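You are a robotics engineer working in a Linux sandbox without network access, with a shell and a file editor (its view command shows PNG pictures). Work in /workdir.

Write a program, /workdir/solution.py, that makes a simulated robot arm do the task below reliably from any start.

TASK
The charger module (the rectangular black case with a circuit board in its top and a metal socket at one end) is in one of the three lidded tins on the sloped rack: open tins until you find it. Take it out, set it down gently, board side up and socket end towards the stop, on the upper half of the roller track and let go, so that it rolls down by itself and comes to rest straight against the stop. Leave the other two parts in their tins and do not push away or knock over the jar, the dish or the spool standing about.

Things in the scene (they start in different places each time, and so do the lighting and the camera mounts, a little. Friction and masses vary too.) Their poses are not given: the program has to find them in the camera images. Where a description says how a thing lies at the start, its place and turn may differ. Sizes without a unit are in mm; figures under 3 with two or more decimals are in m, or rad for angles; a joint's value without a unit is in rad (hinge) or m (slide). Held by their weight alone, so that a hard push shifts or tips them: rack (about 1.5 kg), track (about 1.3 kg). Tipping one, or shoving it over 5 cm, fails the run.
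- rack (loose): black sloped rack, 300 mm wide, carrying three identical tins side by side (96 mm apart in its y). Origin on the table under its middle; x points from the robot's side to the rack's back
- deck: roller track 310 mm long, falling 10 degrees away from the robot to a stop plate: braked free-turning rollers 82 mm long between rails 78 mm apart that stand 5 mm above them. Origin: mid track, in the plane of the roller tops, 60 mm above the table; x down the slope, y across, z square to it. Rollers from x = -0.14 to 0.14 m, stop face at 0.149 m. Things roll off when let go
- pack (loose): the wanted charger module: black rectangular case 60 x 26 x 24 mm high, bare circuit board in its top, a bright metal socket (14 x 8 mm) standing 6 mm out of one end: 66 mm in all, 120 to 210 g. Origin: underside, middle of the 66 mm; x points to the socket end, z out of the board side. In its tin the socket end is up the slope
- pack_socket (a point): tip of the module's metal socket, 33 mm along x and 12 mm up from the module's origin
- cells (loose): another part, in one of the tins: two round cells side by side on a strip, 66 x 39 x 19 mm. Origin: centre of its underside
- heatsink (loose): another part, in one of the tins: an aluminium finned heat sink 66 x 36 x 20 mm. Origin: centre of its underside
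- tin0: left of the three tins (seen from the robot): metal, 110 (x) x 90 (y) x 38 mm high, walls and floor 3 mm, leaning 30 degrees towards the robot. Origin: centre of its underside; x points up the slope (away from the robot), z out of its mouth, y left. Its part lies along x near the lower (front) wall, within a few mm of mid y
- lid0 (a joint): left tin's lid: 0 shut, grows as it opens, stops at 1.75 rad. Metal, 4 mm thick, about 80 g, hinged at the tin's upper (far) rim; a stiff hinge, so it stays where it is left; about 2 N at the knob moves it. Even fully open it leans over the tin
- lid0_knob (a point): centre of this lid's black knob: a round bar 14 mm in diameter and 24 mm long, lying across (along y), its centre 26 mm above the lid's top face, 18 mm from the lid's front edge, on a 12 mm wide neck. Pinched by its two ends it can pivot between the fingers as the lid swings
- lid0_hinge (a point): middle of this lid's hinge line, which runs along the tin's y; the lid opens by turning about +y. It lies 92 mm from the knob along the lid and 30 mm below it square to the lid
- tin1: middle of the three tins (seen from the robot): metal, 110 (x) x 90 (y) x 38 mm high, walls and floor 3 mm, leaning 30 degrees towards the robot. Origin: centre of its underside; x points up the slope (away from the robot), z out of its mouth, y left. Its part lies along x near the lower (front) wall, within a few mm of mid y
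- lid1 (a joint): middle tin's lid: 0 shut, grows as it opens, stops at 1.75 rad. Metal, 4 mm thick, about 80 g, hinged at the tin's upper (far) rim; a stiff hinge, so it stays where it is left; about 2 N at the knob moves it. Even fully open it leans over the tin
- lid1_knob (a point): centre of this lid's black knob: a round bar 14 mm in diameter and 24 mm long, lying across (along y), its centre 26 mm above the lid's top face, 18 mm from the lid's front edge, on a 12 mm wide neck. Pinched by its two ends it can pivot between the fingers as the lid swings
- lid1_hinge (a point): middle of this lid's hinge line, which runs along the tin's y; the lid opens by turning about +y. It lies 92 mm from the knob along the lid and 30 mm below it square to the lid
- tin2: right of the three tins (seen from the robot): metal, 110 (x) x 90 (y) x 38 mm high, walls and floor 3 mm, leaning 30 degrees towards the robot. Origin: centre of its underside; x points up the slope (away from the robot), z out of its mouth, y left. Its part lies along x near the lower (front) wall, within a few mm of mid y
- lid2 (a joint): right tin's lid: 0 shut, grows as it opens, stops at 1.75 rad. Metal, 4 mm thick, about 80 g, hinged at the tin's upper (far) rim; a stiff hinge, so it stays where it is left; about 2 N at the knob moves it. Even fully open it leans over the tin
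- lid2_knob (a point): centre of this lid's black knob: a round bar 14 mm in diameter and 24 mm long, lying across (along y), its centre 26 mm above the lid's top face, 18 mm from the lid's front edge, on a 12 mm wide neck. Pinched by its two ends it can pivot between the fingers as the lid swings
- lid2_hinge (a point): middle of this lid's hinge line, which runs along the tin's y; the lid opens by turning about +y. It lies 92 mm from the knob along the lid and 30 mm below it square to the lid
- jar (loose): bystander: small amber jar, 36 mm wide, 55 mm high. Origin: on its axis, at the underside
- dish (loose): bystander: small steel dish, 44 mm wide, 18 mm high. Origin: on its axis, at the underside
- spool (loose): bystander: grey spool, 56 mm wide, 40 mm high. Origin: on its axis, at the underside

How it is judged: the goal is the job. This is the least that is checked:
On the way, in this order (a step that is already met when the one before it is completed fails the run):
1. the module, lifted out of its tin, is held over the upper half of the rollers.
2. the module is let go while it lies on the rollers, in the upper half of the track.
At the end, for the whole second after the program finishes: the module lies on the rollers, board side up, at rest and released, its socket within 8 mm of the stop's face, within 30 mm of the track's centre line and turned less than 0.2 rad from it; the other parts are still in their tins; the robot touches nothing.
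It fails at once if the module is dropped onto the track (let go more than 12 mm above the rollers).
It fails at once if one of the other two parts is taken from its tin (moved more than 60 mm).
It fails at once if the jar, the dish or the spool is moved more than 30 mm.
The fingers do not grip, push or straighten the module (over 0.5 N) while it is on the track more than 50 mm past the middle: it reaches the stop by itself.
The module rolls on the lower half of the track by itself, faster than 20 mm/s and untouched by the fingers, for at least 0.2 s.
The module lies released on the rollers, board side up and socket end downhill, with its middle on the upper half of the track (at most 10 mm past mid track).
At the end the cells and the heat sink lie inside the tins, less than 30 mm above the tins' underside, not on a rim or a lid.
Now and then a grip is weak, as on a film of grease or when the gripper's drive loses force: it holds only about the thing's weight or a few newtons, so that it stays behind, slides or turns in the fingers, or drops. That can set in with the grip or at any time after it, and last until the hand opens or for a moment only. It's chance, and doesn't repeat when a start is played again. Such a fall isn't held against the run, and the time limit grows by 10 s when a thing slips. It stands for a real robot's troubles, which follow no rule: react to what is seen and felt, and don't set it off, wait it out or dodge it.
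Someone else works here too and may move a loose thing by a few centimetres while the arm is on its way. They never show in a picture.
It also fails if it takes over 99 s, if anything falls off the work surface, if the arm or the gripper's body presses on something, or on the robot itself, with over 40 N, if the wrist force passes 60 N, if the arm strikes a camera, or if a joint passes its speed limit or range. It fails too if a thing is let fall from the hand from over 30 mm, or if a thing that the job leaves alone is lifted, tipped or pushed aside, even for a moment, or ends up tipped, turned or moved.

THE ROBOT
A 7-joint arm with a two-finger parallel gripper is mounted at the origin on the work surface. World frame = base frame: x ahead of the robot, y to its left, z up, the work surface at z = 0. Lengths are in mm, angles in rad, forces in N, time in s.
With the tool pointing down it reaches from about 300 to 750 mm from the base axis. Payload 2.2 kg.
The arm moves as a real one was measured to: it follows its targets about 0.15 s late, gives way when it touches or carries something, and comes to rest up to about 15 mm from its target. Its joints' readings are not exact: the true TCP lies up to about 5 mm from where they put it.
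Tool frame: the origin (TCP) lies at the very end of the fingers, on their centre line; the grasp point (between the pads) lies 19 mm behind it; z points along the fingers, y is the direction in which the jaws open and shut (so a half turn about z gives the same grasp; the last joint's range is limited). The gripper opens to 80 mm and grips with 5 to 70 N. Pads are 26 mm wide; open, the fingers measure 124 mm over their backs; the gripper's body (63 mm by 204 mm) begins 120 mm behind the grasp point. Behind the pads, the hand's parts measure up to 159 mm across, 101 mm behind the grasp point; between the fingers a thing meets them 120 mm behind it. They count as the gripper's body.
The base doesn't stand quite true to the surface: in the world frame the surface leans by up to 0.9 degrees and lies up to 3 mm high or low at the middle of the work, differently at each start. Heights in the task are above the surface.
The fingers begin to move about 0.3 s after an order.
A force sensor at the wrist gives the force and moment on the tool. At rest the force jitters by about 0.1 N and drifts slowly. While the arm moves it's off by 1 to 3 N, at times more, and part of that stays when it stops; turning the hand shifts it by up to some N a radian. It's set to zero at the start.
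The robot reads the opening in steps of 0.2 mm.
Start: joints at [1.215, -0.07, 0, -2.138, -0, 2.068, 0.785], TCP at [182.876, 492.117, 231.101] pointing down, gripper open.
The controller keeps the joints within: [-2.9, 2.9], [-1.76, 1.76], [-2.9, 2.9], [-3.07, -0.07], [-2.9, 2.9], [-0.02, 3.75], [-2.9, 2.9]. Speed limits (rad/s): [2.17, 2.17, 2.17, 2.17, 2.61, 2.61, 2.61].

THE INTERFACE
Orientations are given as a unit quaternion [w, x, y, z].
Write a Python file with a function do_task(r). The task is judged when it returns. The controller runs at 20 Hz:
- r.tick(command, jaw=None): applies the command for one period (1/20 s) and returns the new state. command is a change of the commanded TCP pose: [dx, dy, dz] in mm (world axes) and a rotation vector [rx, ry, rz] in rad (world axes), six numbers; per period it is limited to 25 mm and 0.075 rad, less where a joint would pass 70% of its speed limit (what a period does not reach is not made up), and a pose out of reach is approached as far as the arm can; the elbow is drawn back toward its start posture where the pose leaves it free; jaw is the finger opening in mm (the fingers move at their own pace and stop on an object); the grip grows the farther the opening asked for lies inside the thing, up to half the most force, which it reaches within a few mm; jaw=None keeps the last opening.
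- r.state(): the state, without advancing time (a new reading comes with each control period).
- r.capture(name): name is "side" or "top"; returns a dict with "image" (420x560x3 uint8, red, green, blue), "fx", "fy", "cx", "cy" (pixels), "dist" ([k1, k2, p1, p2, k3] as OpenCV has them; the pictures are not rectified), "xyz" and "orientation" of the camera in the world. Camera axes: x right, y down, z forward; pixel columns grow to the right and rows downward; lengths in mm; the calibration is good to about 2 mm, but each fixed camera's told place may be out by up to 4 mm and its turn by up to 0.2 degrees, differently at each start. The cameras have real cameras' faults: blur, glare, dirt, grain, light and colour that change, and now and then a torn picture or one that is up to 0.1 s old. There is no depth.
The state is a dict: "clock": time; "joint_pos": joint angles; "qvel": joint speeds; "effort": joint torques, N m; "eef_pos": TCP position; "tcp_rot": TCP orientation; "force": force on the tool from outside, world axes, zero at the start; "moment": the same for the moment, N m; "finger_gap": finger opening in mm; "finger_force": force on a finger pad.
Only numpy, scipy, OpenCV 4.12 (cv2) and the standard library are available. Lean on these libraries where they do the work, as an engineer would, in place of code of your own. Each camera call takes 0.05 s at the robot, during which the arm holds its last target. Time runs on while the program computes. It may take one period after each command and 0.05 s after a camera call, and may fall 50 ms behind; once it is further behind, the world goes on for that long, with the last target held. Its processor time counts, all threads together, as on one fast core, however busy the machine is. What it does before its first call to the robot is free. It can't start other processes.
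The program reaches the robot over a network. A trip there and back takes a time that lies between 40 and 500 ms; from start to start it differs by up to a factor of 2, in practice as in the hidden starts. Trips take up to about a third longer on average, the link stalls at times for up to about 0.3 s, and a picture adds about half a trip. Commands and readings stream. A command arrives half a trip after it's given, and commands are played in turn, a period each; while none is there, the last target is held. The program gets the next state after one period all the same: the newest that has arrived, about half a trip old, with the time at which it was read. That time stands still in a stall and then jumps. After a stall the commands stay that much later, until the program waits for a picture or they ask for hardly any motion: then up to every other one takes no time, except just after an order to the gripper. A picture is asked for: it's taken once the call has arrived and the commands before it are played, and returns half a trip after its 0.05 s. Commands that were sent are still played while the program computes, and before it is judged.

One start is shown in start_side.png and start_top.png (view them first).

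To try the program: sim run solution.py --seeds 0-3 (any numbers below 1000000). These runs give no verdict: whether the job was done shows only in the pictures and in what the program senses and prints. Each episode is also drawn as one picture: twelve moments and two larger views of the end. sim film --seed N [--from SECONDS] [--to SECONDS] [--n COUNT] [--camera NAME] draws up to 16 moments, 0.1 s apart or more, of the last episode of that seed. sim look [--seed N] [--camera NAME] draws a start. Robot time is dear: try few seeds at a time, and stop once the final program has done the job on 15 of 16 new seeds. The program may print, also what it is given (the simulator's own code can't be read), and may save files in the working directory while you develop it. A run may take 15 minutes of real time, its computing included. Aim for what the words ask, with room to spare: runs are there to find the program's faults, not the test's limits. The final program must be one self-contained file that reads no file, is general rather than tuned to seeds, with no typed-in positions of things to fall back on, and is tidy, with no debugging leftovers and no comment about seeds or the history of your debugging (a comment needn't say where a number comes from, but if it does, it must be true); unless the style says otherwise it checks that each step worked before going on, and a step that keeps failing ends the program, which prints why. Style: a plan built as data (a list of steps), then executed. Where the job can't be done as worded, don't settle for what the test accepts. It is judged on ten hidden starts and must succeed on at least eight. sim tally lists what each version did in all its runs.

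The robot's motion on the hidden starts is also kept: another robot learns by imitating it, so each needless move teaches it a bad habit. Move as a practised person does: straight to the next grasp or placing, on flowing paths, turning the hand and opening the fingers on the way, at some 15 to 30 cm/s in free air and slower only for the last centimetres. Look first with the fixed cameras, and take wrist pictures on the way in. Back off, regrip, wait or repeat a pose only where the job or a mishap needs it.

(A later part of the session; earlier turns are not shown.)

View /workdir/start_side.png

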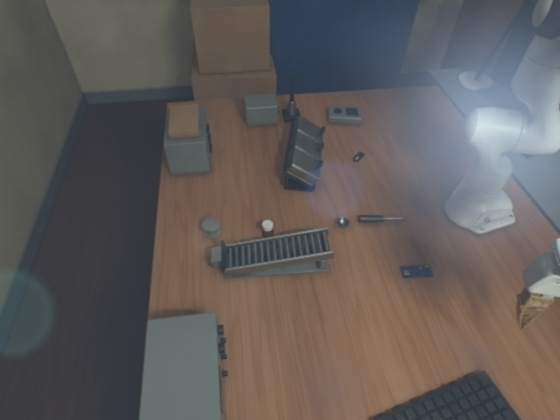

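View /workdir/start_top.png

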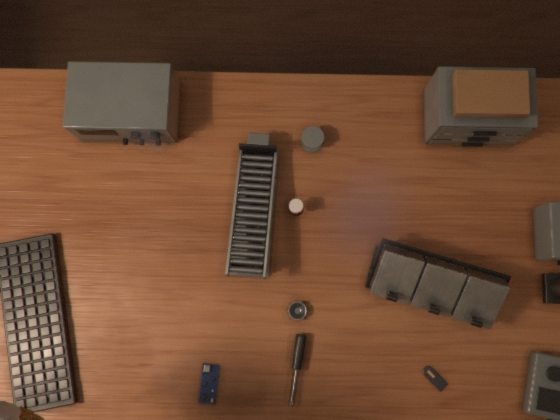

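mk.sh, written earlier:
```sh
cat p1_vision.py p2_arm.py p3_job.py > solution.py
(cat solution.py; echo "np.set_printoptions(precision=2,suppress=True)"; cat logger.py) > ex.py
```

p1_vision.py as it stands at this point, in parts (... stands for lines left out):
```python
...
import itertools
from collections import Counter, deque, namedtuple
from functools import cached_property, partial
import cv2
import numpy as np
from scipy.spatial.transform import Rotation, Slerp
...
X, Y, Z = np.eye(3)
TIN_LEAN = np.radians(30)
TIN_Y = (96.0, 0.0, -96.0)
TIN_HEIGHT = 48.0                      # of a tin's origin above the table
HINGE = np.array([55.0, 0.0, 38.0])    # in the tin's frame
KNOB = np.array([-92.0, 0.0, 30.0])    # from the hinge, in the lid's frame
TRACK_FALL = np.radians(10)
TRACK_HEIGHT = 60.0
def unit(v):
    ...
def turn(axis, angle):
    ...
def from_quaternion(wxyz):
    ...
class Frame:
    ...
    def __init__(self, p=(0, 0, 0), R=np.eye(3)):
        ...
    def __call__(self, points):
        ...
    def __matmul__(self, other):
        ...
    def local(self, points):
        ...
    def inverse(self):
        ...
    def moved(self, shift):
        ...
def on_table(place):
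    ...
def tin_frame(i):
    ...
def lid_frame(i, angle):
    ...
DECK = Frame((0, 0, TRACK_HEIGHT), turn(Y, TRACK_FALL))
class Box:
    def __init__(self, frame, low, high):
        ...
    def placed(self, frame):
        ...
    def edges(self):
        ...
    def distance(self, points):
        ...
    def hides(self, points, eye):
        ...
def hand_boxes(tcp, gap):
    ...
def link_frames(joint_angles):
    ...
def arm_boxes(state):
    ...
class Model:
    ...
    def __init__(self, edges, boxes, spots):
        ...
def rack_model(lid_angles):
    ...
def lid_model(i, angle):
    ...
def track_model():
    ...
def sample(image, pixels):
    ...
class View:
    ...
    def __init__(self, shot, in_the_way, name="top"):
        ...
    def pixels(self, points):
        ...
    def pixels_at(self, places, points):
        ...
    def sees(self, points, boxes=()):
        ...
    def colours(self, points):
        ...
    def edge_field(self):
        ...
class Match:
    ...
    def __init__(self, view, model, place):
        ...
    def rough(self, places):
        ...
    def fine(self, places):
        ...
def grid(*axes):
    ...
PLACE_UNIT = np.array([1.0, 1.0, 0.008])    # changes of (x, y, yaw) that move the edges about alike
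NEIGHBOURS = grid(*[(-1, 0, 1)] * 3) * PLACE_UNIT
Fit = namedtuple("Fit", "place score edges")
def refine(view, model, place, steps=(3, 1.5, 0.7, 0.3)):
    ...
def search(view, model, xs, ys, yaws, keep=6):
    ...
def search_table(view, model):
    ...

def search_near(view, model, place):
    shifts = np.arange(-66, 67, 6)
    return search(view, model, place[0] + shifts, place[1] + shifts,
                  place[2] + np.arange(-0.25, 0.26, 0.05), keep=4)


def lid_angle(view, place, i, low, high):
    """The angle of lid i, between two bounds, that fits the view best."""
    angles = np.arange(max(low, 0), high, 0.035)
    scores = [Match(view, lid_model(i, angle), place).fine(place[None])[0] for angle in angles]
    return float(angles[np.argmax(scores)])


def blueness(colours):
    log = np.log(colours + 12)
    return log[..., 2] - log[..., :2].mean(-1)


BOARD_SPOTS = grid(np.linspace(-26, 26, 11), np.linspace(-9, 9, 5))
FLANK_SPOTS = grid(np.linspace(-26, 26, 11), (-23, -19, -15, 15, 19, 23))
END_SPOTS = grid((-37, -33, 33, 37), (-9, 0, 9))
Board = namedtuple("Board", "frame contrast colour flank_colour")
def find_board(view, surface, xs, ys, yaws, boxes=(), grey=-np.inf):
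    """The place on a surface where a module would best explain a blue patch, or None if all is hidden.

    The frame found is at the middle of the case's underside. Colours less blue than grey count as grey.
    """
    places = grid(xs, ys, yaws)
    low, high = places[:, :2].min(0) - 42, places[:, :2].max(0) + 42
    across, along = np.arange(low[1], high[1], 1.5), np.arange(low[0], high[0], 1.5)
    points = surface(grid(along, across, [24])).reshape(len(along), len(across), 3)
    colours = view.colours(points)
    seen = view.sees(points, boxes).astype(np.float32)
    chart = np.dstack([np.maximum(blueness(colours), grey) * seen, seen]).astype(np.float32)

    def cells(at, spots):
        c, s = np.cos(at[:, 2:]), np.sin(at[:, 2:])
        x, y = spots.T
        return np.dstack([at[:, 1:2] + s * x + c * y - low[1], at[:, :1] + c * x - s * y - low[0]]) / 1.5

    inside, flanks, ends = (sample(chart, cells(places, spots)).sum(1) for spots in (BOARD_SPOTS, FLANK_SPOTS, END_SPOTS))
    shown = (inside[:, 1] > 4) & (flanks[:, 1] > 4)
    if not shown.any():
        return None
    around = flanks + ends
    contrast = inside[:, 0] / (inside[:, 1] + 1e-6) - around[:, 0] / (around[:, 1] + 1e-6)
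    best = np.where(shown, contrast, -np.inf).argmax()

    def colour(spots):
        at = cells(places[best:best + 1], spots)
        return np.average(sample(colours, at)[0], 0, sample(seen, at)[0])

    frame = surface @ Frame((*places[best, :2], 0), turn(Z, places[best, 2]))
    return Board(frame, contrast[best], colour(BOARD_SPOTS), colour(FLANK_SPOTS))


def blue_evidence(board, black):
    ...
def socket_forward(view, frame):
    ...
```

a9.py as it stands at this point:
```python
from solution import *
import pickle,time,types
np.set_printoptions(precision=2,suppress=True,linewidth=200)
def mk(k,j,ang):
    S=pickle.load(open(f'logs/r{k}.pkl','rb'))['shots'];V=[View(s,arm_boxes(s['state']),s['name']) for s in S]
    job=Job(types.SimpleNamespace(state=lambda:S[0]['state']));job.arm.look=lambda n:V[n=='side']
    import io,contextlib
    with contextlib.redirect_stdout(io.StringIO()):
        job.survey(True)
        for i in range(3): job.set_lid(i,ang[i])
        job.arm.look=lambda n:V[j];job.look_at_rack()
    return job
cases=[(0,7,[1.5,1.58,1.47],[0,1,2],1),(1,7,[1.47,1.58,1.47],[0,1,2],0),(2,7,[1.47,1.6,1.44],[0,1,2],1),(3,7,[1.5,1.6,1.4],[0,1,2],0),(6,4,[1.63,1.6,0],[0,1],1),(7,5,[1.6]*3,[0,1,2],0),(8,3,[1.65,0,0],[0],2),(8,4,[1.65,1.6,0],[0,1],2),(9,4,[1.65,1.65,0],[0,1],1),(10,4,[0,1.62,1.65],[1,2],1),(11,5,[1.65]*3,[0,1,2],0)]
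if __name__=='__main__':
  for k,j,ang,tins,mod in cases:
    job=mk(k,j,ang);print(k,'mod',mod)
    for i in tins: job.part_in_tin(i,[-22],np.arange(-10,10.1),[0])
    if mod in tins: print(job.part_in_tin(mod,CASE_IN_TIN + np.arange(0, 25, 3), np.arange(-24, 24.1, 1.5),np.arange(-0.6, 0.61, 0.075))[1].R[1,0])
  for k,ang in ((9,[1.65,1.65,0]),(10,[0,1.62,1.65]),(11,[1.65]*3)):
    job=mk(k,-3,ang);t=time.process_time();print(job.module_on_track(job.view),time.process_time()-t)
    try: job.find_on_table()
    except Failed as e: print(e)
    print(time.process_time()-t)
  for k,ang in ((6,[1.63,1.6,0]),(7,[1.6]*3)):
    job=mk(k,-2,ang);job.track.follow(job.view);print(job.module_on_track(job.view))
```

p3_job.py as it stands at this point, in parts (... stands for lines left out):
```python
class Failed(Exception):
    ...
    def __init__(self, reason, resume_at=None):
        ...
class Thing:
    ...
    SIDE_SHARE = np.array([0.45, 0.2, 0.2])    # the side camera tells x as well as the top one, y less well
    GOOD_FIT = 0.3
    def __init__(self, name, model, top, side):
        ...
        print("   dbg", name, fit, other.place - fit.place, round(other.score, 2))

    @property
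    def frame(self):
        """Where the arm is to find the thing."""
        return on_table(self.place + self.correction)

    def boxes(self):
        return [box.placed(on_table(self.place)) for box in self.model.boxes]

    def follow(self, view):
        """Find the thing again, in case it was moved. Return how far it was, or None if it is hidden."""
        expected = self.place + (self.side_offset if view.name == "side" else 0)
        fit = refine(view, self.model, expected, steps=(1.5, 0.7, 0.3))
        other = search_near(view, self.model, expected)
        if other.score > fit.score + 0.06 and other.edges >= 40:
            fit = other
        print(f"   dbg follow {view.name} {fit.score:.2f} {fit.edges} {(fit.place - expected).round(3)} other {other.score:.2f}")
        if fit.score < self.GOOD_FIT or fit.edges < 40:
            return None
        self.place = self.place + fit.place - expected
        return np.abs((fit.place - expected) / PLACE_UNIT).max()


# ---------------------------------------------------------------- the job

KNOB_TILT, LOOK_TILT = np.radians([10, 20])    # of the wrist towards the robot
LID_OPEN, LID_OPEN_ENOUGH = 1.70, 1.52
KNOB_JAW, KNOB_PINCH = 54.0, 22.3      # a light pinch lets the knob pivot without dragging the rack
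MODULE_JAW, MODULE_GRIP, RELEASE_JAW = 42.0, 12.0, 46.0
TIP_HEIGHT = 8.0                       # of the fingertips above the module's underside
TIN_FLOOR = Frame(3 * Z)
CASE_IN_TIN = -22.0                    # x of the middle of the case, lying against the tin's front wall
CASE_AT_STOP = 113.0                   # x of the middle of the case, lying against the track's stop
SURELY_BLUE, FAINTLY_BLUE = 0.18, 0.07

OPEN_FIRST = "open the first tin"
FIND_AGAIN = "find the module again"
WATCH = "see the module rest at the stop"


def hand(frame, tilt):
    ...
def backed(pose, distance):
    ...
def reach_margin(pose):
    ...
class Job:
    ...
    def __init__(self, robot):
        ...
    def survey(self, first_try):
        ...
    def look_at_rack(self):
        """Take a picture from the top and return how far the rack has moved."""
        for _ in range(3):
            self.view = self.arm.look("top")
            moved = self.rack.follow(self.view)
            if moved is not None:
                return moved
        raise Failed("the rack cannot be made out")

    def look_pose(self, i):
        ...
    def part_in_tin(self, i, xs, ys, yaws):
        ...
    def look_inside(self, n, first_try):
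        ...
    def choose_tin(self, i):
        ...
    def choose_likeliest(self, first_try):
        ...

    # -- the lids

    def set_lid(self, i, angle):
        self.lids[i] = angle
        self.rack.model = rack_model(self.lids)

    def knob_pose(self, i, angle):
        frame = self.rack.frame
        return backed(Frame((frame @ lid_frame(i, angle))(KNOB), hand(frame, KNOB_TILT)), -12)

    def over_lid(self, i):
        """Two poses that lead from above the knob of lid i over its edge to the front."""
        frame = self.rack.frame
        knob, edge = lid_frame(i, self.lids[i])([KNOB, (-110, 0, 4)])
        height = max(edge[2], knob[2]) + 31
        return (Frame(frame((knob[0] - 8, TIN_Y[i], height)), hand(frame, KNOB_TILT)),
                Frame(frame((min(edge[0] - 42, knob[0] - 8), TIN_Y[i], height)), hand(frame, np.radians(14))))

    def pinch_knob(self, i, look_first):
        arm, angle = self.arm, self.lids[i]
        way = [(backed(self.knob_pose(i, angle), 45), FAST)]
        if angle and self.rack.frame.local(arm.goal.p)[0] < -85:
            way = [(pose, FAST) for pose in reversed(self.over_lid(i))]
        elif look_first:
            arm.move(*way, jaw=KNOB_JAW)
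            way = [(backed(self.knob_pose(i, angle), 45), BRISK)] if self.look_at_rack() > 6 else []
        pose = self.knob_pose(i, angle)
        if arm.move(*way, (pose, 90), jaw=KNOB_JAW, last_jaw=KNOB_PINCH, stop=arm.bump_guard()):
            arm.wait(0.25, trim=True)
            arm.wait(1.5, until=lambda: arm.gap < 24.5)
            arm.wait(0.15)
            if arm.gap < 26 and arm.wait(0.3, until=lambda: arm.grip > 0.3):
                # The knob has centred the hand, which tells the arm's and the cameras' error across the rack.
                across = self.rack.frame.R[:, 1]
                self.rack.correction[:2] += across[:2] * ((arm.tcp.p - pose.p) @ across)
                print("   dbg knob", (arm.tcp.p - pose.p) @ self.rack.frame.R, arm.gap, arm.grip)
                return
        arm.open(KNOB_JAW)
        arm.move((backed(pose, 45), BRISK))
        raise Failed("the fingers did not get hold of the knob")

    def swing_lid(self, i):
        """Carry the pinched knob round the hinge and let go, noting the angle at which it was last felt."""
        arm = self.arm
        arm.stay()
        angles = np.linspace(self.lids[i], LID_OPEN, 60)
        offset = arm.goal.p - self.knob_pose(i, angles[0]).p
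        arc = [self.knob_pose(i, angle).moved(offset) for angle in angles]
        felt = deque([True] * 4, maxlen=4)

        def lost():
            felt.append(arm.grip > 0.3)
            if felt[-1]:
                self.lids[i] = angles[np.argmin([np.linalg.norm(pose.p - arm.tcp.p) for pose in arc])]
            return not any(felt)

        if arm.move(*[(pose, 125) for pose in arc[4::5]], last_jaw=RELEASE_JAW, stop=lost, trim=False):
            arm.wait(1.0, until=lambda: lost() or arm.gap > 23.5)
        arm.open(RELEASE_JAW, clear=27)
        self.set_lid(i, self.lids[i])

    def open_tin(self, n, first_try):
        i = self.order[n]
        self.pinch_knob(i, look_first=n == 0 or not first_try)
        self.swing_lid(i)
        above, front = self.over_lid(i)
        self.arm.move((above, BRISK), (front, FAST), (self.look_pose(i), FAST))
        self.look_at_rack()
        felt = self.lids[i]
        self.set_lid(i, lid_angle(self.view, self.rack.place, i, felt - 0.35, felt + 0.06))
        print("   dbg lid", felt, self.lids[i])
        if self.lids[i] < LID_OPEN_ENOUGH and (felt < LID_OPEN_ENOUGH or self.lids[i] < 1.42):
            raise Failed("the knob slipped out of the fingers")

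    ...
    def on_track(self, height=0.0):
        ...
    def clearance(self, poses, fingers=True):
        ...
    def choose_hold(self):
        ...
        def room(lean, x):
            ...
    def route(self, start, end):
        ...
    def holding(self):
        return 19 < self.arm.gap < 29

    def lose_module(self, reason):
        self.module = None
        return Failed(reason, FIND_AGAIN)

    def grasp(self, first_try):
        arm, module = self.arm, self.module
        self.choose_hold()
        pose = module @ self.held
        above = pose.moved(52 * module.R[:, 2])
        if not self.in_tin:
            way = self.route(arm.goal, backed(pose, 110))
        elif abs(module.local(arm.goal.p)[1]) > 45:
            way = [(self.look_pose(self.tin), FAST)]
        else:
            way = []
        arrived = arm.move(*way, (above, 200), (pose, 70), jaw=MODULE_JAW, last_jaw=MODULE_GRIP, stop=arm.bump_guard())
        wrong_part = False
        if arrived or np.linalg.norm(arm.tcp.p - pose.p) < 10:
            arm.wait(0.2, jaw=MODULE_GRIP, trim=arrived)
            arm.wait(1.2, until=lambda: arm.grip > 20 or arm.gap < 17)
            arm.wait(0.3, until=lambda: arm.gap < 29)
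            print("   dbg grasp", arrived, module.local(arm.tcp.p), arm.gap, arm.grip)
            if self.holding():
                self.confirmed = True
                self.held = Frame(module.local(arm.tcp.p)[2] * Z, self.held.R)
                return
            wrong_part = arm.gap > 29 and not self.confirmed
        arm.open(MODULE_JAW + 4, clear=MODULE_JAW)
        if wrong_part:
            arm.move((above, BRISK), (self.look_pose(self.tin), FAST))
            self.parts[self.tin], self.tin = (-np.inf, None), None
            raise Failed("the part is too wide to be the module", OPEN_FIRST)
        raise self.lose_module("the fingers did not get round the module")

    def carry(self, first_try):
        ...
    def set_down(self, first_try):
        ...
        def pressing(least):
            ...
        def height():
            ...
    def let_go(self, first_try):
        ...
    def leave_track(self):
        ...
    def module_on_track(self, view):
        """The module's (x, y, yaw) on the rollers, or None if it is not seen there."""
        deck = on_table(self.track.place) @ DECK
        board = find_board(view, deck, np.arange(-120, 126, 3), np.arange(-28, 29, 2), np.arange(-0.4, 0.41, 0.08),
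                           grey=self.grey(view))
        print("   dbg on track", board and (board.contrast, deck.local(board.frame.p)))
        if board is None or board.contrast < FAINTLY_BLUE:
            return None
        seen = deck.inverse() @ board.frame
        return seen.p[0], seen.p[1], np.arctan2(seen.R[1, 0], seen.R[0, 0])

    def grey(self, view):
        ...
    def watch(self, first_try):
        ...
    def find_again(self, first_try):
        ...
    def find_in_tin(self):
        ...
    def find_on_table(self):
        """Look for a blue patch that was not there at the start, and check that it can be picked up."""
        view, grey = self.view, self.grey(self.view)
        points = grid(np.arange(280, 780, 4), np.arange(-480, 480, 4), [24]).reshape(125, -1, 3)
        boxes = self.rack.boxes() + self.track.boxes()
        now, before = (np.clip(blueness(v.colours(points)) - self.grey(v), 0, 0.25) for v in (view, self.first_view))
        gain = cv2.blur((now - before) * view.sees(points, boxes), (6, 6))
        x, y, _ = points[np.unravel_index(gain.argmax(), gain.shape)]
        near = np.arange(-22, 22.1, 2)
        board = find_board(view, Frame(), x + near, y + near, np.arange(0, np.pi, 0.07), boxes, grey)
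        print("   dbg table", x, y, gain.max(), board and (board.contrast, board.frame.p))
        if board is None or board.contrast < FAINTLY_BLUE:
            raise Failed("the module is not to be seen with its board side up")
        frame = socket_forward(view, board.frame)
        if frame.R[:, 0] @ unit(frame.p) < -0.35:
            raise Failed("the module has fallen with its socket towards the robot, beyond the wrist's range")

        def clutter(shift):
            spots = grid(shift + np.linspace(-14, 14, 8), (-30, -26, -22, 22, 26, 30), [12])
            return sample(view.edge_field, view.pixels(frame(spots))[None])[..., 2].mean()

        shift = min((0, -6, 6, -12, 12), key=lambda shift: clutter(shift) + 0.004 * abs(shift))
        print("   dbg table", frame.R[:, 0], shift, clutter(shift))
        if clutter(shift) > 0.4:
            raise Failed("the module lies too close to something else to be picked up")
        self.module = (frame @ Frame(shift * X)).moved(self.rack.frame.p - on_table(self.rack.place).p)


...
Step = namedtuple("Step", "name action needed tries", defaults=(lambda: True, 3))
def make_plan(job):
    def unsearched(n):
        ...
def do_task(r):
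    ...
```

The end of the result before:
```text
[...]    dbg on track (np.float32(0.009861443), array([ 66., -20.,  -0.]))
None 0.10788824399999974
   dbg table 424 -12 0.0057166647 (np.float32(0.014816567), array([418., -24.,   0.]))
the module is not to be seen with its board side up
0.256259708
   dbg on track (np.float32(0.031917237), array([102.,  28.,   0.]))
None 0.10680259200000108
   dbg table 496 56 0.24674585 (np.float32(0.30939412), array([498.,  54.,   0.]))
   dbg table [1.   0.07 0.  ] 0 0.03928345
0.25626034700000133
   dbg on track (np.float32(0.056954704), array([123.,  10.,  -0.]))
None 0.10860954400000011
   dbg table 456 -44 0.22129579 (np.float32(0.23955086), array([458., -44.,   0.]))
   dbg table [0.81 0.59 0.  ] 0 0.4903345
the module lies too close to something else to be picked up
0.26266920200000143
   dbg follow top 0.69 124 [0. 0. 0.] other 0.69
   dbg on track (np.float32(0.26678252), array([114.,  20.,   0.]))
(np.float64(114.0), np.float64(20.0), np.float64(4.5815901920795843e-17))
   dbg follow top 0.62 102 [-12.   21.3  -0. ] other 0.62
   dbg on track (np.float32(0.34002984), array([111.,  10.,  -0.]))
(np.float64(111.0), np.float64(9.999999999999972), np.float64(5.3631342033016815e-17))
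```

```bash
cd /workdir; python3 - <<'E'
s=open('p1_vision.py').read()
s=s.replace("    best = np.where(shown, contrast, -np.inf).argmax()\n","    best = np.where(shown, contrast * np.sqrt(inside[:, 1]), -np.inf).argmax()\n")
open('p1_vision.py','w').write(s)
s=open('p3_job.py').read()
s=s.replace("CASE_IN_TIN + np.arange(0, 25, 3)","CASE_IN_TIN + np.arange(0, 13, 4)").replace("(0, -6, 6, -12, 12)","range(-18, 19, 6)")
s=s.replace("SURELY_BLUE, FAINTLY_BLUE = 0.18, 0.07\n","SURELY_BLUE, FAINTLY_BLUE = 0.18, 0.07  # levels of blue_evidence\nBOARD_CONTRAST = 0.09                  # the least for a board seen on the table or the track\n").replace("board.contrast < FAINTLY_BLUE","board.contrast < BOARD_CONTRAST")
open('p3_job.py','w').write(s)
E
sed -i 's/np.arange(0, 25, 3)/np.arange(0, 13, 4)/' a9.py; sh mk.sh; OMP_NUM_THREADS=1 python3 a9.py | grep -B1 -E "^-?[0-9]\.[0-9]|dbg table" | head -50;  sim run ex.py --seeds 14-21 > out1.txt; grep -vE "dbg (follow top|hold|rack|track)|look into" out1.txt
```

```text
   dbg blue 1 0.793 [-22.  -3.   3.]
-0.2231063621317456
--
   dbg blue 0 0.307 [-22.  15.   3.]
0.5012130046737973
--
   dbg blue 1 0.456 [-18.    4.5   3. ]
-3.219215907718823e-16
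--
   dbg blue 0 0.635 [-22.   -1.5   3. ]
-2.8904912400540574e-16
--
   dbg blue 1 0.621 [-22.    4.5   3. ]
-3.4916918662780625e-16
--
   dbg blue 0 0.736 [-22.   -1.5   3. ]
-3.3209748905700723e-16
--
   dbg blue 1 0.715 [-22.   3.   3.]
-3.3447683827640606e-16
--
   dbg blue 1 0.526 [-22.   0.   3.]
-3.3611815735273477e-16
--
   dbg blue 0 0.549 [-22.  -0.   3.]
-3.300691510936035e-16
--
None 0.10844720400000085
   dbg table 424 -12 0.0057166647 (np.float32(0.014816567), array([418., -24.,   0.]))
the module is not to be seen with its board side up
0.26174374200000017
--
None 0.11085687600000149
   dbg table 496 56 0.24674585 (np.float32(0.30939412), array([498.,  54.,   0.]))
   dbg table [1.   0.07 0.  ] 0 0.03928345
0.2670582060000015
--
None 0.12265156600000005
   dbg table 456 -44 0.22129579 (np.float32(0.23955086), array([458., -44.,   0.]))
   dbg table [0.81 0.59 0.  ] 18 0.4155089
the module lies too close to something else to be picked up
0.2768550730000001
seed 14: ran (22.33 s, 1.51 s of it while the program computed)
  peaks (forces smoothed over 0.04 s; joint_speed as a share of its limit): {'wrist_N': 6.01, 'joint_speed': 0.53}
  printed:
      0.0 s  find the rack and the track
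      0.3 s  open the first tin
       dbg knob [-1.71 -5.89 -1.85] 22.401 5.316755482926965
       dbg lid 1.6711864406779662 1.6361864406779654
       dbg blue 2 0.44 [-22.   4.   3.]
     10.8 s  grasp the module
       dbg grasp True [-0.76  0.2   8.04] 23.769000000000002 34.96270939707756
     13.1 s  carry the module to the track
       dbg way 30 [array([-85., -92., 160.]), array([ 83., 411., 122.])]
     16.4 s  set the module down
       dbg follow side 0.62 104 [ 0.  0. -0.] other 0.62
       dbg down [ 1.13  2.19 -4.2 ] 5.72099771248623
     18.2 s  let go
       dbg way 168 [array([ 78., 417., 130.]), array([  1., 459., 169.])]
     20.0 s  see the module rest at the stop
       dbg on track (np.float32(0.13366002), array([93.,  2., -0.]))
       dbg on track (np.float32(0.121378876), array([111.,   2.,   0.]))
       dbg on track (np.float32(0.11836682), array([114.,   2.,  -0.]))
             it rests at x 114 mm, y 2 mm, turned 0.00 rad
    Done.
    log logs/r13.pkl
seed 15: ran (26.9 s, 1.44 s of it while the program computed)
  peaks (forces smoothed over 0.04 s; joint_speed as a share of its limit): {'wrist_N': 7.91, 'joint_speed': 0.52}
  printed:
      0.0 s  find the rack and the track
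      0.3 s  open the first tin
       dbg knob [ 0.43 -0.44 -0.25] 22.572000000000003 5.614977702498436
       dbg lid 1.6711864406779662 1.6711864406779653
       dbg blue 0 0.014 [-22. -10.   3.]
      9.6 s  open the second tin
       dbg knob [-2.08  0.27 -1.01] 22.401 5.004057884216309
       dbg lid 1.6711864406779662 1.6011864406779655
       dbg blue 1 0.536 [-22.  -3.   3.]
     15.7 s  grasp the module
       dbg grasp True [-2.    0.62  8.89] 23.598000000000003 34.982127249240875
     18.1 s  carry the module to the track
       dbg way 29 [array([-115.,   -2.,  160.]), array([ 182., -430.,  123.])]
     21.4 s  set the module down
       dbg follow side 0.47 120 [0.3 0.  0. ] other 0.47
       dbg down [ 0.9   0.64 -2.37] 3.929657112077788
     23.0 s  let go
       dbg way 138 [array([ 176., -432.,  130.]), array([  97., -470.,  171.])]
     24.9 s  see the module rest at the stop
       dbg on track (np.float32(0.26549107), array([111.,  10.,   0.]))
       dbg on track (np.float32(0.26947558), array([111.,  10.,   0.]))
             it rests at x 111 mm, y 10 mm, turned 0.00 rad
    Done.
    log logs/r14.pkl
seed 16: ran (32.32 s, 1.55 s of it while the program computed)
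  peaks (forces smoothed over 0.04 s; joint_speed as a share of its limit): {'wrist_N': 5.9, 'joint_speed': 0.56}; upsets: ['track was moved 20 mm at 2.7 s']
  printed:
      0.0 s  find the rack and the track
      0.3 s  open the first tin
       dbg knob [-1.05  0.63 -2.52] 22.401 5.193764492869377
       dbg lid 1.6711864406779662 1.6361864406779654
       dbg blue 2 0.018 [-22.  -1.   3.]
     10.6 s  open the second tin
       dbg knob [-2.2   0.97 -1.62] 22.401 5.202218145132065
       dbg lid 1.6711864406779662 1.6361864406779654
       dbg blue 1 0.013 [-22.  -3.   3.]
     16.7 s  open the third tin
       dbg knob [-2.07  0.06 -1.09] 22.401 5.213455930352211
       dbg lid 1.6711864406779662 1.6011864406779655
       dbg blue 0 0.606 [-22.  -2.   3.]
     22.8 s  grasp the module
       dbg grasp True [1.2  3.63 6.97] 23.94 27.87637397646904
     25.1 s  carry the module to the track
       dbg way 29 [array([-85.,  98., 130.]), array([-32., 312., 121.])]
     27.1 s  set the module down
       dbg follow side 0.62 103 [ 0.  0. -0.] other 0.62
       dbg down [ 2.72 -2.9  -0.12] 5.495715398952978
     28.6 s  let go
       dbg way 74 [array([-37., 311., 130.]), array([-122.,  338.,  171.])]
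     30.4 s  see the module rest at the stop
       dbg on track (np.float32(0.19361508), array([111.,  -0.,   0.]))
       dbg on track (np.float32(0.18608776), array([114.,  -2.,   0.]))
             it rests at x 114 mm, y -2 mm, turned 0.00 rad
    Done.
    log logs/r15.pkl
seed 17: ran (20.3 s, 1.41 s of it while the program computed)
  peaks (forces smoothed over 0.04 s; joint_speed as a share of its limit): {'wrist_N': 10.86, 'joint_speed': 0.55}
  printed:
      0.0 s  find the rack and the track
      0.3 s  open the first tin
       dbg knob [ 0.82 -3.54 -1.42] 22.401 5.16736127436161
       dbg lid 1.6711864406779662 1.6361864406779654
       dbg blue 0 0.73 [-22.  -1.   3.]
      9.1 s  grasp the module
       dbg grasp True [ 0.01 -1.62  7.44] 23.94 34.973327815532684
     11.4 s  carry the module to the track
       dbg way 26 [array([-42.,  93., 130.]), array([-216., -370.,  121.])]
     14.4 s  set the module down
       dbg follow side 0.54 120 [ 0.  0. -0.] other 0.54
       dbg down [ 0.93  1.79 -4.47] 6.6445706402941225
     16.3 s  let go
       dbg way 163 [array([-223., -366.,  130.]), array([-308., -346.,  168.])]
     18.2 s  see the module rest at the stop
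       dbg on track (np.float32(0.2681878), array([111.,   8.,   0.]))
       dbg on track (np.float32(0.2700754), array([111.,   8.,   0.]))
             it rests at x 111 mm, y 8 mm, turned 0.00 rad
    Done.
    log logs/r12.pkl
seed 18: ran (27.08 s, 1.43 s of it while the program computed)
  peaks (forces smoothed over 0.04 s; joint_speed as a share of its limit): {'wrist_N': 7.46, 'joint_speed': 0.53}; upsets: ['track was moved 35 mm at 20.9 s']
  printed:
      0.0 s  find the rack and the track
      0.3 s  open the first tin
       dbg knob [-2.76 -3.2  -2.37] 22.401 5.2559901739005
       dbg lid 1.6711864406779662 1.5661864406779655
       dbg blue 2 0.02 [-22.  10.   3.]
     10.7 s  open the second tin
       dbg knob [-1.2  -2.08 -0.7 ] 22.401 5.223199725151062
       dbg lid 1.6711864406779662 1.6361864406779654
       dbg blue 1 0.642 [-22.   4.   3.]
     16.8 s  grasp the module
       dbg grasp True [-0.38  0.85  7.2 ] 23.94 26.035995315760374
     19.1 s  carry the module to the track
       dbg way 24 [array([-85.,   5., 130.]), array([-29., 369., 121.])]
     21.6 s  set the module down
       dbg follow side 0.62 114 [30.3 16.8 -0. ] other 0.62
       dbg down [ 0.87 -2.7  -0.74] 8.786239889207705
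     23.4 s  let go
       dbg way 90 [array([ -4., 379., 130.]), array([-91., 392., 171.])]
     25.1 s  see the module rest at the stop
       dbg on track (np.float32(0.21261203), array([111.,   2.,   0.]))
       dbg on track (np.float32(0.20608412), array([114.,   2.,  -0.]))
             it rests at x 114 mm, y 2 mm, turned 0.00 rad
    Done.
    log logs/r17.pkl
seed 19: ran (21.12 s, 1.31 s of it while the program computed)
  peaks (forces smoothed over 0.04 s; joint_speed as a share of its limit): {'wrist_N': 8.54, 'joint_speed': 0.52}
  printed:
      0.0 s  find the rack and the track
      0.3 s  open the first tin
       dbg knob [-2.64 -4.37 -1.18] 22.572000000000003 5.071776285767555
       dbg lid 1.6711864406779662 1.6361864406779654
       dbg blue 2 0.612 [-22.   2.   3.]
     10.5 s  grasp the module
       dbg grasp False [-1.82  0.45  7.26] 23.769000000000002 35.000777542591095
     12.8 s  carry the module to the track
       dbg way 28 [array([-85., -94., 160.]), array([ 27., 328., 121.])]
     15.8 s  set the module down
       dbg follow side 0.64 113 [0. 0. 0.] other 0.64
       dbg down [ 1.21 -1.43  0.7 ] 6.207196290015446
     17.3 s  let go
       dbg way 127 [array([ 22., 326., 130.]), array([-65., 309., 172.])]
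     19.1 s  see the module rest at the stop
       dbg on track (np.float32(0.3102759), array([114.,   4.,   0.]))
       dbg on track (np.float32(0.31149456), array([114.,   4.,   0.]))
             it rests at x 114 mm, y 4 mm, turned 0.00 rad
    Done.
    log logs/r16.pkl
seed 20: ran (33.8 s, 1.56 s of it while the program computed)
  peaks (forces smoothed over 0.04 s; joint_speed as a share of its limit): {'wrist_N': 5.29, 'joint_speed': 0.56}; upsets: ['track was moved 26 mm at 27.1 s']
  printed:
      0.0 s  find the rack and the track
      0.3 s  open the first tin
       dbg knob [-0.47  1.13 -4.33] 22.401 5.266409511677921
       dbg lid 1.7 1.6649999999999994
       dbg blue 2 -0.003 [-22.  10.   3.]
     11.1 s  open the second tin
       dbg knob [-1.06  0.48 -0.53] 22.401 5.20411804318428
       dbg lid 1.6711864406779662 1.6361864406779654
       dbg blue 1 0.038 [-22.   8.   3.]
     17.1 s  open the third tin
       dbg knob [-1.49  0.44 -1.23] 22.401 5.212149694561958
       dbg lid 1.6711864406779662 1.5661864406779655
       dbg blue 0 0.715 [-22.   2.   3.]
     23.2 s  grasp the module
       dbg grasp True [0.53 2.94 7.57] 23.94 27.61570220813155
     25.5 s  carry the module to the track
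       dbg way 26 [array([-42., 101., 130.]), array([-196.,  479.,  122.])]
     28.1 s  set the module down
       dbg follow side 0.65 110 [-20.7  15.8  -0. ] other 0.65
       dbg down [ 1.78 -2.5  -6.53] 4.354567329941011
     30.1 s  let go
       dbg way 98 [array([-225.,  486.,  130.]), array([-308.,  456.,  166.])]
     31.9 s  see the module rest at the stop
       dbg on track (np.float32(0.24853033), array([111.,  -4.,  -0.]))
       dbg on track (np.float32(0.25309107), array([111.,  -4.,  -0.]))
             it rests at x 111 mm, y -4 mm, turned 0.00 rad
    Done.
    log logs/r18.pkl
seed 21: ran (31.18 s, 1.52 s of it while the program computed)
  peaks (forces smoothed over 0.04 s; joint_speed as a share of its limit): {'wrist_N': 7.39, 'joint_speed': 0.55}
  printed:
      0.0 s  find the rack and the track
      0.3 s  open the first tin
       dbg knob [-0.35 -3.86 -1.76] 22.572000000000003 5.120559185743332
       dbg lid 1.6711864406779662 1.6361864406779654
       dbg blue 0 -0.014 [-22.  -5.   3.]
      8.9 s  open the second tin
       dbg knob [-0.34 -0.75 -0.4 ] 22.572000000000003 5.13078399002552
       dbg lid 1.6711864406779662 1.6011864406779655
       dbg blue 1 0.017 [-22. -10.   3.]
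     15.0 s  open the third tin
       dbg knob [-0.82  0.02 -0.1 ] 22.401 5.1606617867946625
       dbg lid 1.6711864406779662 1.6011864406779655
       dbg blue 2 0.729 [-22.   3.   3.]
     21.1 s  grasp the module
       dbg grasp True [-0.76 -0.48  8.1 ] 23.769000000000002 34.98831331729889
     23.4 s  carry the module to the track
       dbg way 21 [array([-43., -93., 130.]), array([ -91., -469.,  122.])]
     26.0 s  set the module down
       dbg follow side 0.41 120 [0.  0.3 0. ] other 0.41
       dbg down [ 0.37 -1.01  2.75] 6.144973891705037
     27.4 s  let go
       dbg way 115 [array([ -98., -468.,  131.]), array([-182., -444.,  176.])]
     29.2 s  see the module rest at the stop
       dbg on track (np.float32(0.2895422), array([114.,   8.,   0.]))
       dbg on track (np.float32(0.2901951), array([111.,  10.,   0.]))
             it rests at x 111 mm, y 10 mm, turned 0.00 rad
    Done.
    log logs/r19.pkl
seed 14 drawn, picture: /workdir/pics/film_31_14.png
seed 15 drawn, picture: /workdir/pics/film_31_15.png
seed 16 drawn, picture: /workdir/pics/film_31_16.png
seed 17 drawn, picture: /workdir/pics/film_31_17.png
seed 18 drawn, picture: /workdir/pics/film_31_18.png
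seed 19 drawn, picture: /workdir/pics/film_31_19.png
seed 20 drawn, picture: /workdir/pics/film_31_20.png
seed 21 drawn, picture: /workdir/pics/film_31_21.png
8 run
```

```bash
cd /workdir; python3 - <<'E'
def rep(s,a,b):
    assert a in s,a
    return s.replace(a,b)
s=open('p1_vision.py').read()
s=rep(s,"    shown = (inside[:, 1] > 4) & (flanks[:, 1] > 4)\n","""    needed = np.where(np.abs(places[:, 2]) < 0.01, 4, 0.6 * len(BOARD_SPOTS))    # a glimpse cannot tell a turn
    shown = (inside[:, 1] > needed) & (flanks[:, 1] > 4)
""")
a=s.index('def lid_angle');b=s.index('def blueness')
s=s[:a]+s[b:]
open('p1_vision.py','w').write(s)
s=open('p3_job.py').read()
s=rep(s,'''    def boxes(self):''','''    def place_in(self, view):
        return self.place + (self.side_offset if view.name == "side" else 0)

    def boxes(self):''')
s=rep(s,'''expected = self.place + (self.side_offset if view.name == "side" else 0)''','expected = self.place_in(view)')
s=rep(s,'1.70, 1.52','1.70, 1.45')
s=rep(s,'''    def knob_pose(''','''    def read_lid(self, i, low, high, *views):
        """Take the angle of lid i, between two bounds, that fits the views best."""
        def score(angle):
            places = [self.rack.place_in(view) for view in views]
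            return sum(Match(view, lid_model(i, angle), place).fine(place[None])[0] for view, place in zip(views, places))

        self.set_lid(i, max(np.clip(np.arange(low, high, 0.035), 0, 1.75), key=score))
        print("   dbg lid", low, high, self.lids[i])

    def knob_pose(''')
a=s.index('    def pinch_knob');b=s.index('        pose = self.knob_pose(i, angle)\n')
s=s[:a]+'''    def pinch_knob(self, i, look_first):
        arm = self.arm

        def above_knob():
            return backed(self.knob_pose(i, self.lids[i]), 45)

        way = [(above_knob(), FAST)]
        if self.lids[i] and self.rack.frame.local(arm.goal.p)[0] < -85:
            way = [(pose, FAST) for pose in reversed(self.over_lid(i))]
        elif look_first:
            arm.move(*way, jaw=KNOB_JAW)
            self.look_at_rack()
            if self.lids[i]:
                self.read_lid(i, self.lids[i] - 0.35, self.lids[i] + 0.35, self.view, arm.look("side"))
            way = [(above_knob(), BRISK)] if np.linalg.norm(above_knob().p - arm.goal.p) > 6 else []
'''+s[b:].replace('pose = self.knob_pose(i, angle)\n','pose = self.knob_pose(i, self.lids[i])\n',1)
s=rep(s,'''noting the angle at which it was last felt."""''','''noting where it was last felt; return if it stayed in hand."""''')
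s=rep(s,'''        if arm.move(*[(pose, 125) for pose in arc[4::5]], last_jaw=RELEASE_JAW, stop=lost, trim=False):
''','''        kept = arm.move(*[(pose, 125) for pose in arc[4::5]], last_jaw=RELEASE_JAW, stop=lost, trim=False)
        if kept:
''')
s=rep(s,'''        self.set_lid(i, self.lids[i])
''','''        self.set_lid(i, self.lids[i])
        return kept
''')
s=rep(s,'        self.swing_lid(i)\n','        kept = self.swing_lid(i)\n')
a=s.index('        self.set_lid(i, lid_angle');b=s.index('            raise Failed("the knob slipped')
s=s[:a]+'''        if kept:
            self.read_lid(i, felt - 0.25, felt + 0.06, self.view)
        else:    # the knob stayed behind by up to the size of a pad
            self.read_lid(i, felt - 0.25, felt - 0.04, self.view, self.arm.look("side"))
        if self.lids[i] < LID_OPEN_ENOUGH:
'''+s[b:]
s=rep(s,'''        """Take a picture from the top and return how far the rack has moved."""
        for _ in range(3):
            self.view = self.arm.look("top")
            moved = self.rack.follow(self.view)
            if moved is not None:
                return moved
''','''        for _ in range(3):
            self.view = self.arm.look("top")
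            if self.rack.follow(self.view) is not None:
                return
''')
s=rep(s,'''            arm.wait(0.2, jaw=MODULE_GRIP, trim=arrived)
            arm.wait(1.2, until=lambda: arm.grip > 20 or arm.gap < 17)
            arm.wait(0.3, until=lambda: arm.gap < 29)
''','''            if not self.squeeze(trim=arrived) and self.holding():
                print("         the grip feels weak: taking hold afresh")
                arm.open(MODULE_JAW)
                self.squeeze(trim=False)
''')
s=rep(s,'''    def grasp(self, first_try):''','''    def squeeze(self, trim):
        """Close the fingers; return whether they came to press firmly on something."""
        arm = self.arm
        arm.wait(0.2, jaw=MODULE_GRIP, trim=trim)
        arm.wait(1.5, until=lambda: arm.gap < 17 or arm.grip > 20)
        arm.wait(0.3, until=lambda: arm.gap < 29)
        return arm.grip > 15

    def grasp(self, first_try):''')
open('p3_job.py','w').write(s)
E
sh mk.sh; cat > inject.py <<'E'

MODE='@@'
_tick=_Proxy.tick
def tick(s,c,jaw=None):
    f=sys._getframe(1);arm=f.f_locals.get('self');names=[]
    while f is not None: names.append(f.f_code.co_name);f=f.f_back
    n=s.__dict__.setdefault('n',Counter())
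    for nm in ('swing_lid','carry'):
        if nm in names: n[nm]+=1
    kn,ca=(n[x] if x in names else -1 for x in ('swing_lid','carry'))
    if 'knob' in MODE and kn==(1 if 'early' in MODE else 12): jaw=25
    if 'behind' in MODE: jaw={3:27,16:12}.get(ca,jaw)
    if 'drop' in MODE: jaw={30:28,35:12}.get(ca,jaw)
    if 'turn' in MODE: jaw={18:25.75,36:12}.get(ca,jaw)
    st=s.r.tick(c,jaw)
    s.L.append(dict(st,ref=arm.goal.p,refR=arm.goal.R,cmd=arm.command.p,cmdR=arm.command.R,trim=arm.trim.copy(),jaw=jaw,tag='/'.join(names[1:4][::-1])))
    return st
_Proxy.tick=tick
E
t(){ (cat ex.py; sed "s/@@/$1/" inject.py) > ex2.py; sim run ex2.py --seeds $2 | grep -vE "dbg (follow top|hold|rack|track)|look into"; }
t "knob behind" 17; t "knob early drop" 19; t turn 14
```

```text
seed 17: ran (22.91 s, 1.91 s of it while the program computed)
  peaks (forces smoothed over 0.04 s; joint_speed as a share of its limit): {'wrist_N': 7.49, 'joint_speed': 0.57}
  printed:
      0.0 s  find the rack and the track
      0.3 s  open the first tin
       dbg knob [ 0.81 -3.57 -1.43] 22.401 5.167345181107521
       dbg lid 0.7296610169491525 0.9396610169491525 0.7296610169491525
             the knob slipped out of the fingers
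      8.7 s  open the first tin
       dbg knob [-2.69 -1.01 -1.68] 22.401 5.153171746060252
       dbg lid 1.4006607296753804 1.7106607296753804 1.6456607296753798
       dbg blue 0 0.724 [-22.  -1.   3.]
     14.1 s  grasp the module
       dbg grasp True [-0.03 -1.51  8.98] 23.94 28.461399525403976
     16.4 s  carry the module to the track
       dbg way 25 [array([-43.,  93., 130.]), array([-216., -369.,  123.])]
             the module slipped out of the fingers
     17.8 s  find the module again
       dbg way 26 [array([-74.,  20., 130.]), array([-276.,  129.,  240.])]
       dbg on track (np.float32(0.030931182), array([-36., -26.,  -0.]))
       dbg table 280 216 0.00095989305 (np.float32(0.24203376), array([266., 238.,   0.]))
             the module has fallen with its socket towards the robot, beyond the wrist's range
     19.5 s  find the module again
       dbg way 100 [array([-277.,  128.,  240.]), array([-360.,  236.,  240.])]
       dbg on track (np.float32(0.030181495), array([-36., -26.,  -0.]))
       dbg table 520 -240 0.0013121101 (np.float32(0.028086998), array([ 510., -224.,    0.]))
    Giving up. Could not find the module again: the module is not to be seen with its board side up.
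    log logs/r20.pkl
seed 17 drawn, picture: /workdir/pics/film_32_17.png
1 run
seed 19: ran (24.7 s, 1.9 s of it while the program computed)
  peaks (forces smoothed over 0.04 s; joint_speed as a share of its limit): {'wrist_N': 8.91, 'joint_speed': 0.58}
  printed:
      0.0 s  find the rack and the track
      0.3 s  open the first tin
       dbg knob [-3.29 -4.16 -1.13] 22.572000000000003 5.088607301004231
       dbg lid 0.03813559322033899 0.24813559322033898 0.143135593220339
             the knob slipped out of the fingers
      9.4 s  open the first tin
       dbg knob [-1.04 -2.56 -0.44] 22.401 5.148649737238884
       dbg lid 1.4236124676817006 1.7336124676817006 1.6686124676817
       dbg blue 2 0.624 [-22.   3.   3.]
     15.2 s  grasp the module
       dbg grasp True [-2.   -1.85  8.13] 23.769000000000002 35.005229115486145
     17.5 s  carry the module to the track
       dbg way 29 [array([-85., -95., 160.]), array([ 23., 332., 122.])]
             the module slipped out of the fingers
     19.8 s  find the module again
       dbg way 31 [array([-15., 182., 137.]), array([-114.,   25.,  240.])]
       dbg on track (np.float32(0.01351469), array([ -3., -14.,   0.]))
       dbg table 404 16 0.21942963 (np.float32(0.26814038), array([392.,  16.,   0.]))
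             the module has fallen with its socket towards the robot, beyond the wrist's range
     21.3 s  find the module again
       dbg way 89 [array([-114.,   25.,  240.]), array([-158., -104.,  240.])]
       dbg on track (np.float32(0.016636379), array([ -3., -14.,   0.]))
       dbg table 404 16 0.22244328 (np.float32(0.27266398), array([392.,  16.,   0.]))
    Giving up. Could not find the module again: the module has fallen with its socket towards the robot, beyond the wrist's range.
    log logs/r21.pkl
seed 19 drawn, picture: /workdir/pics/film_33_19.png
1 run
seed 14: ran (22.24 s, 1.42 s of it while the program computed)
  peaks (forces smoothed over 0.04 s; joint_speed as a share of its limit): {'wrist_N': 4.61, 'joint_speed': 0.53}
  printed:
      0.0 s  find the rack and the track
      0.3 s  open the first tin
       dbg knob [-1.82 -6.17 -1.73] 22.401 5.332980940584093
       dbg lid 1.4211864406779662 1.7311864406779662 1.6311864406779657
       dbg blue 2 0.438 [-22.   4.   3.]
     10.7 s  grasp the module
       dbg grasp True [-0.64  0.19  7.94] 23.769000000000002 34.958636462688446
     13.0 s  carry the module to the track
       dbg way 30 [array([-85., -92., 160.]), array([ 83., 411., 122.])]
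     16.3 s  set the module down
       dbg follow side 0.62 104 [ 0.  0. -0.] other 0.62
       dbg down [ 0.54  2.13 -4.54] 5.6112286298792196
     18.1 s  let go
       dbg way 168 [array([ 77., 417., 130.]), array([  1., 459., 168.])]
     19.9 s  see the module rest at the stop
       dbg on track (np.float32(0.13875426), array([93.,  2., -0.]))
       dbg on track (np.float32(0.12056869), array([114.,   2.,  -0.]))
       dbg on track (np.float32(0.11962041), array([114.,   2.,  -0.]))
             it rests at x 114 mm, y 2 mm, turned 0.00 rad
    Done.
    log logs/r22.pkl
seed 14 drawn, picture: /workdir/pics/film_34_14.png
1 run
```

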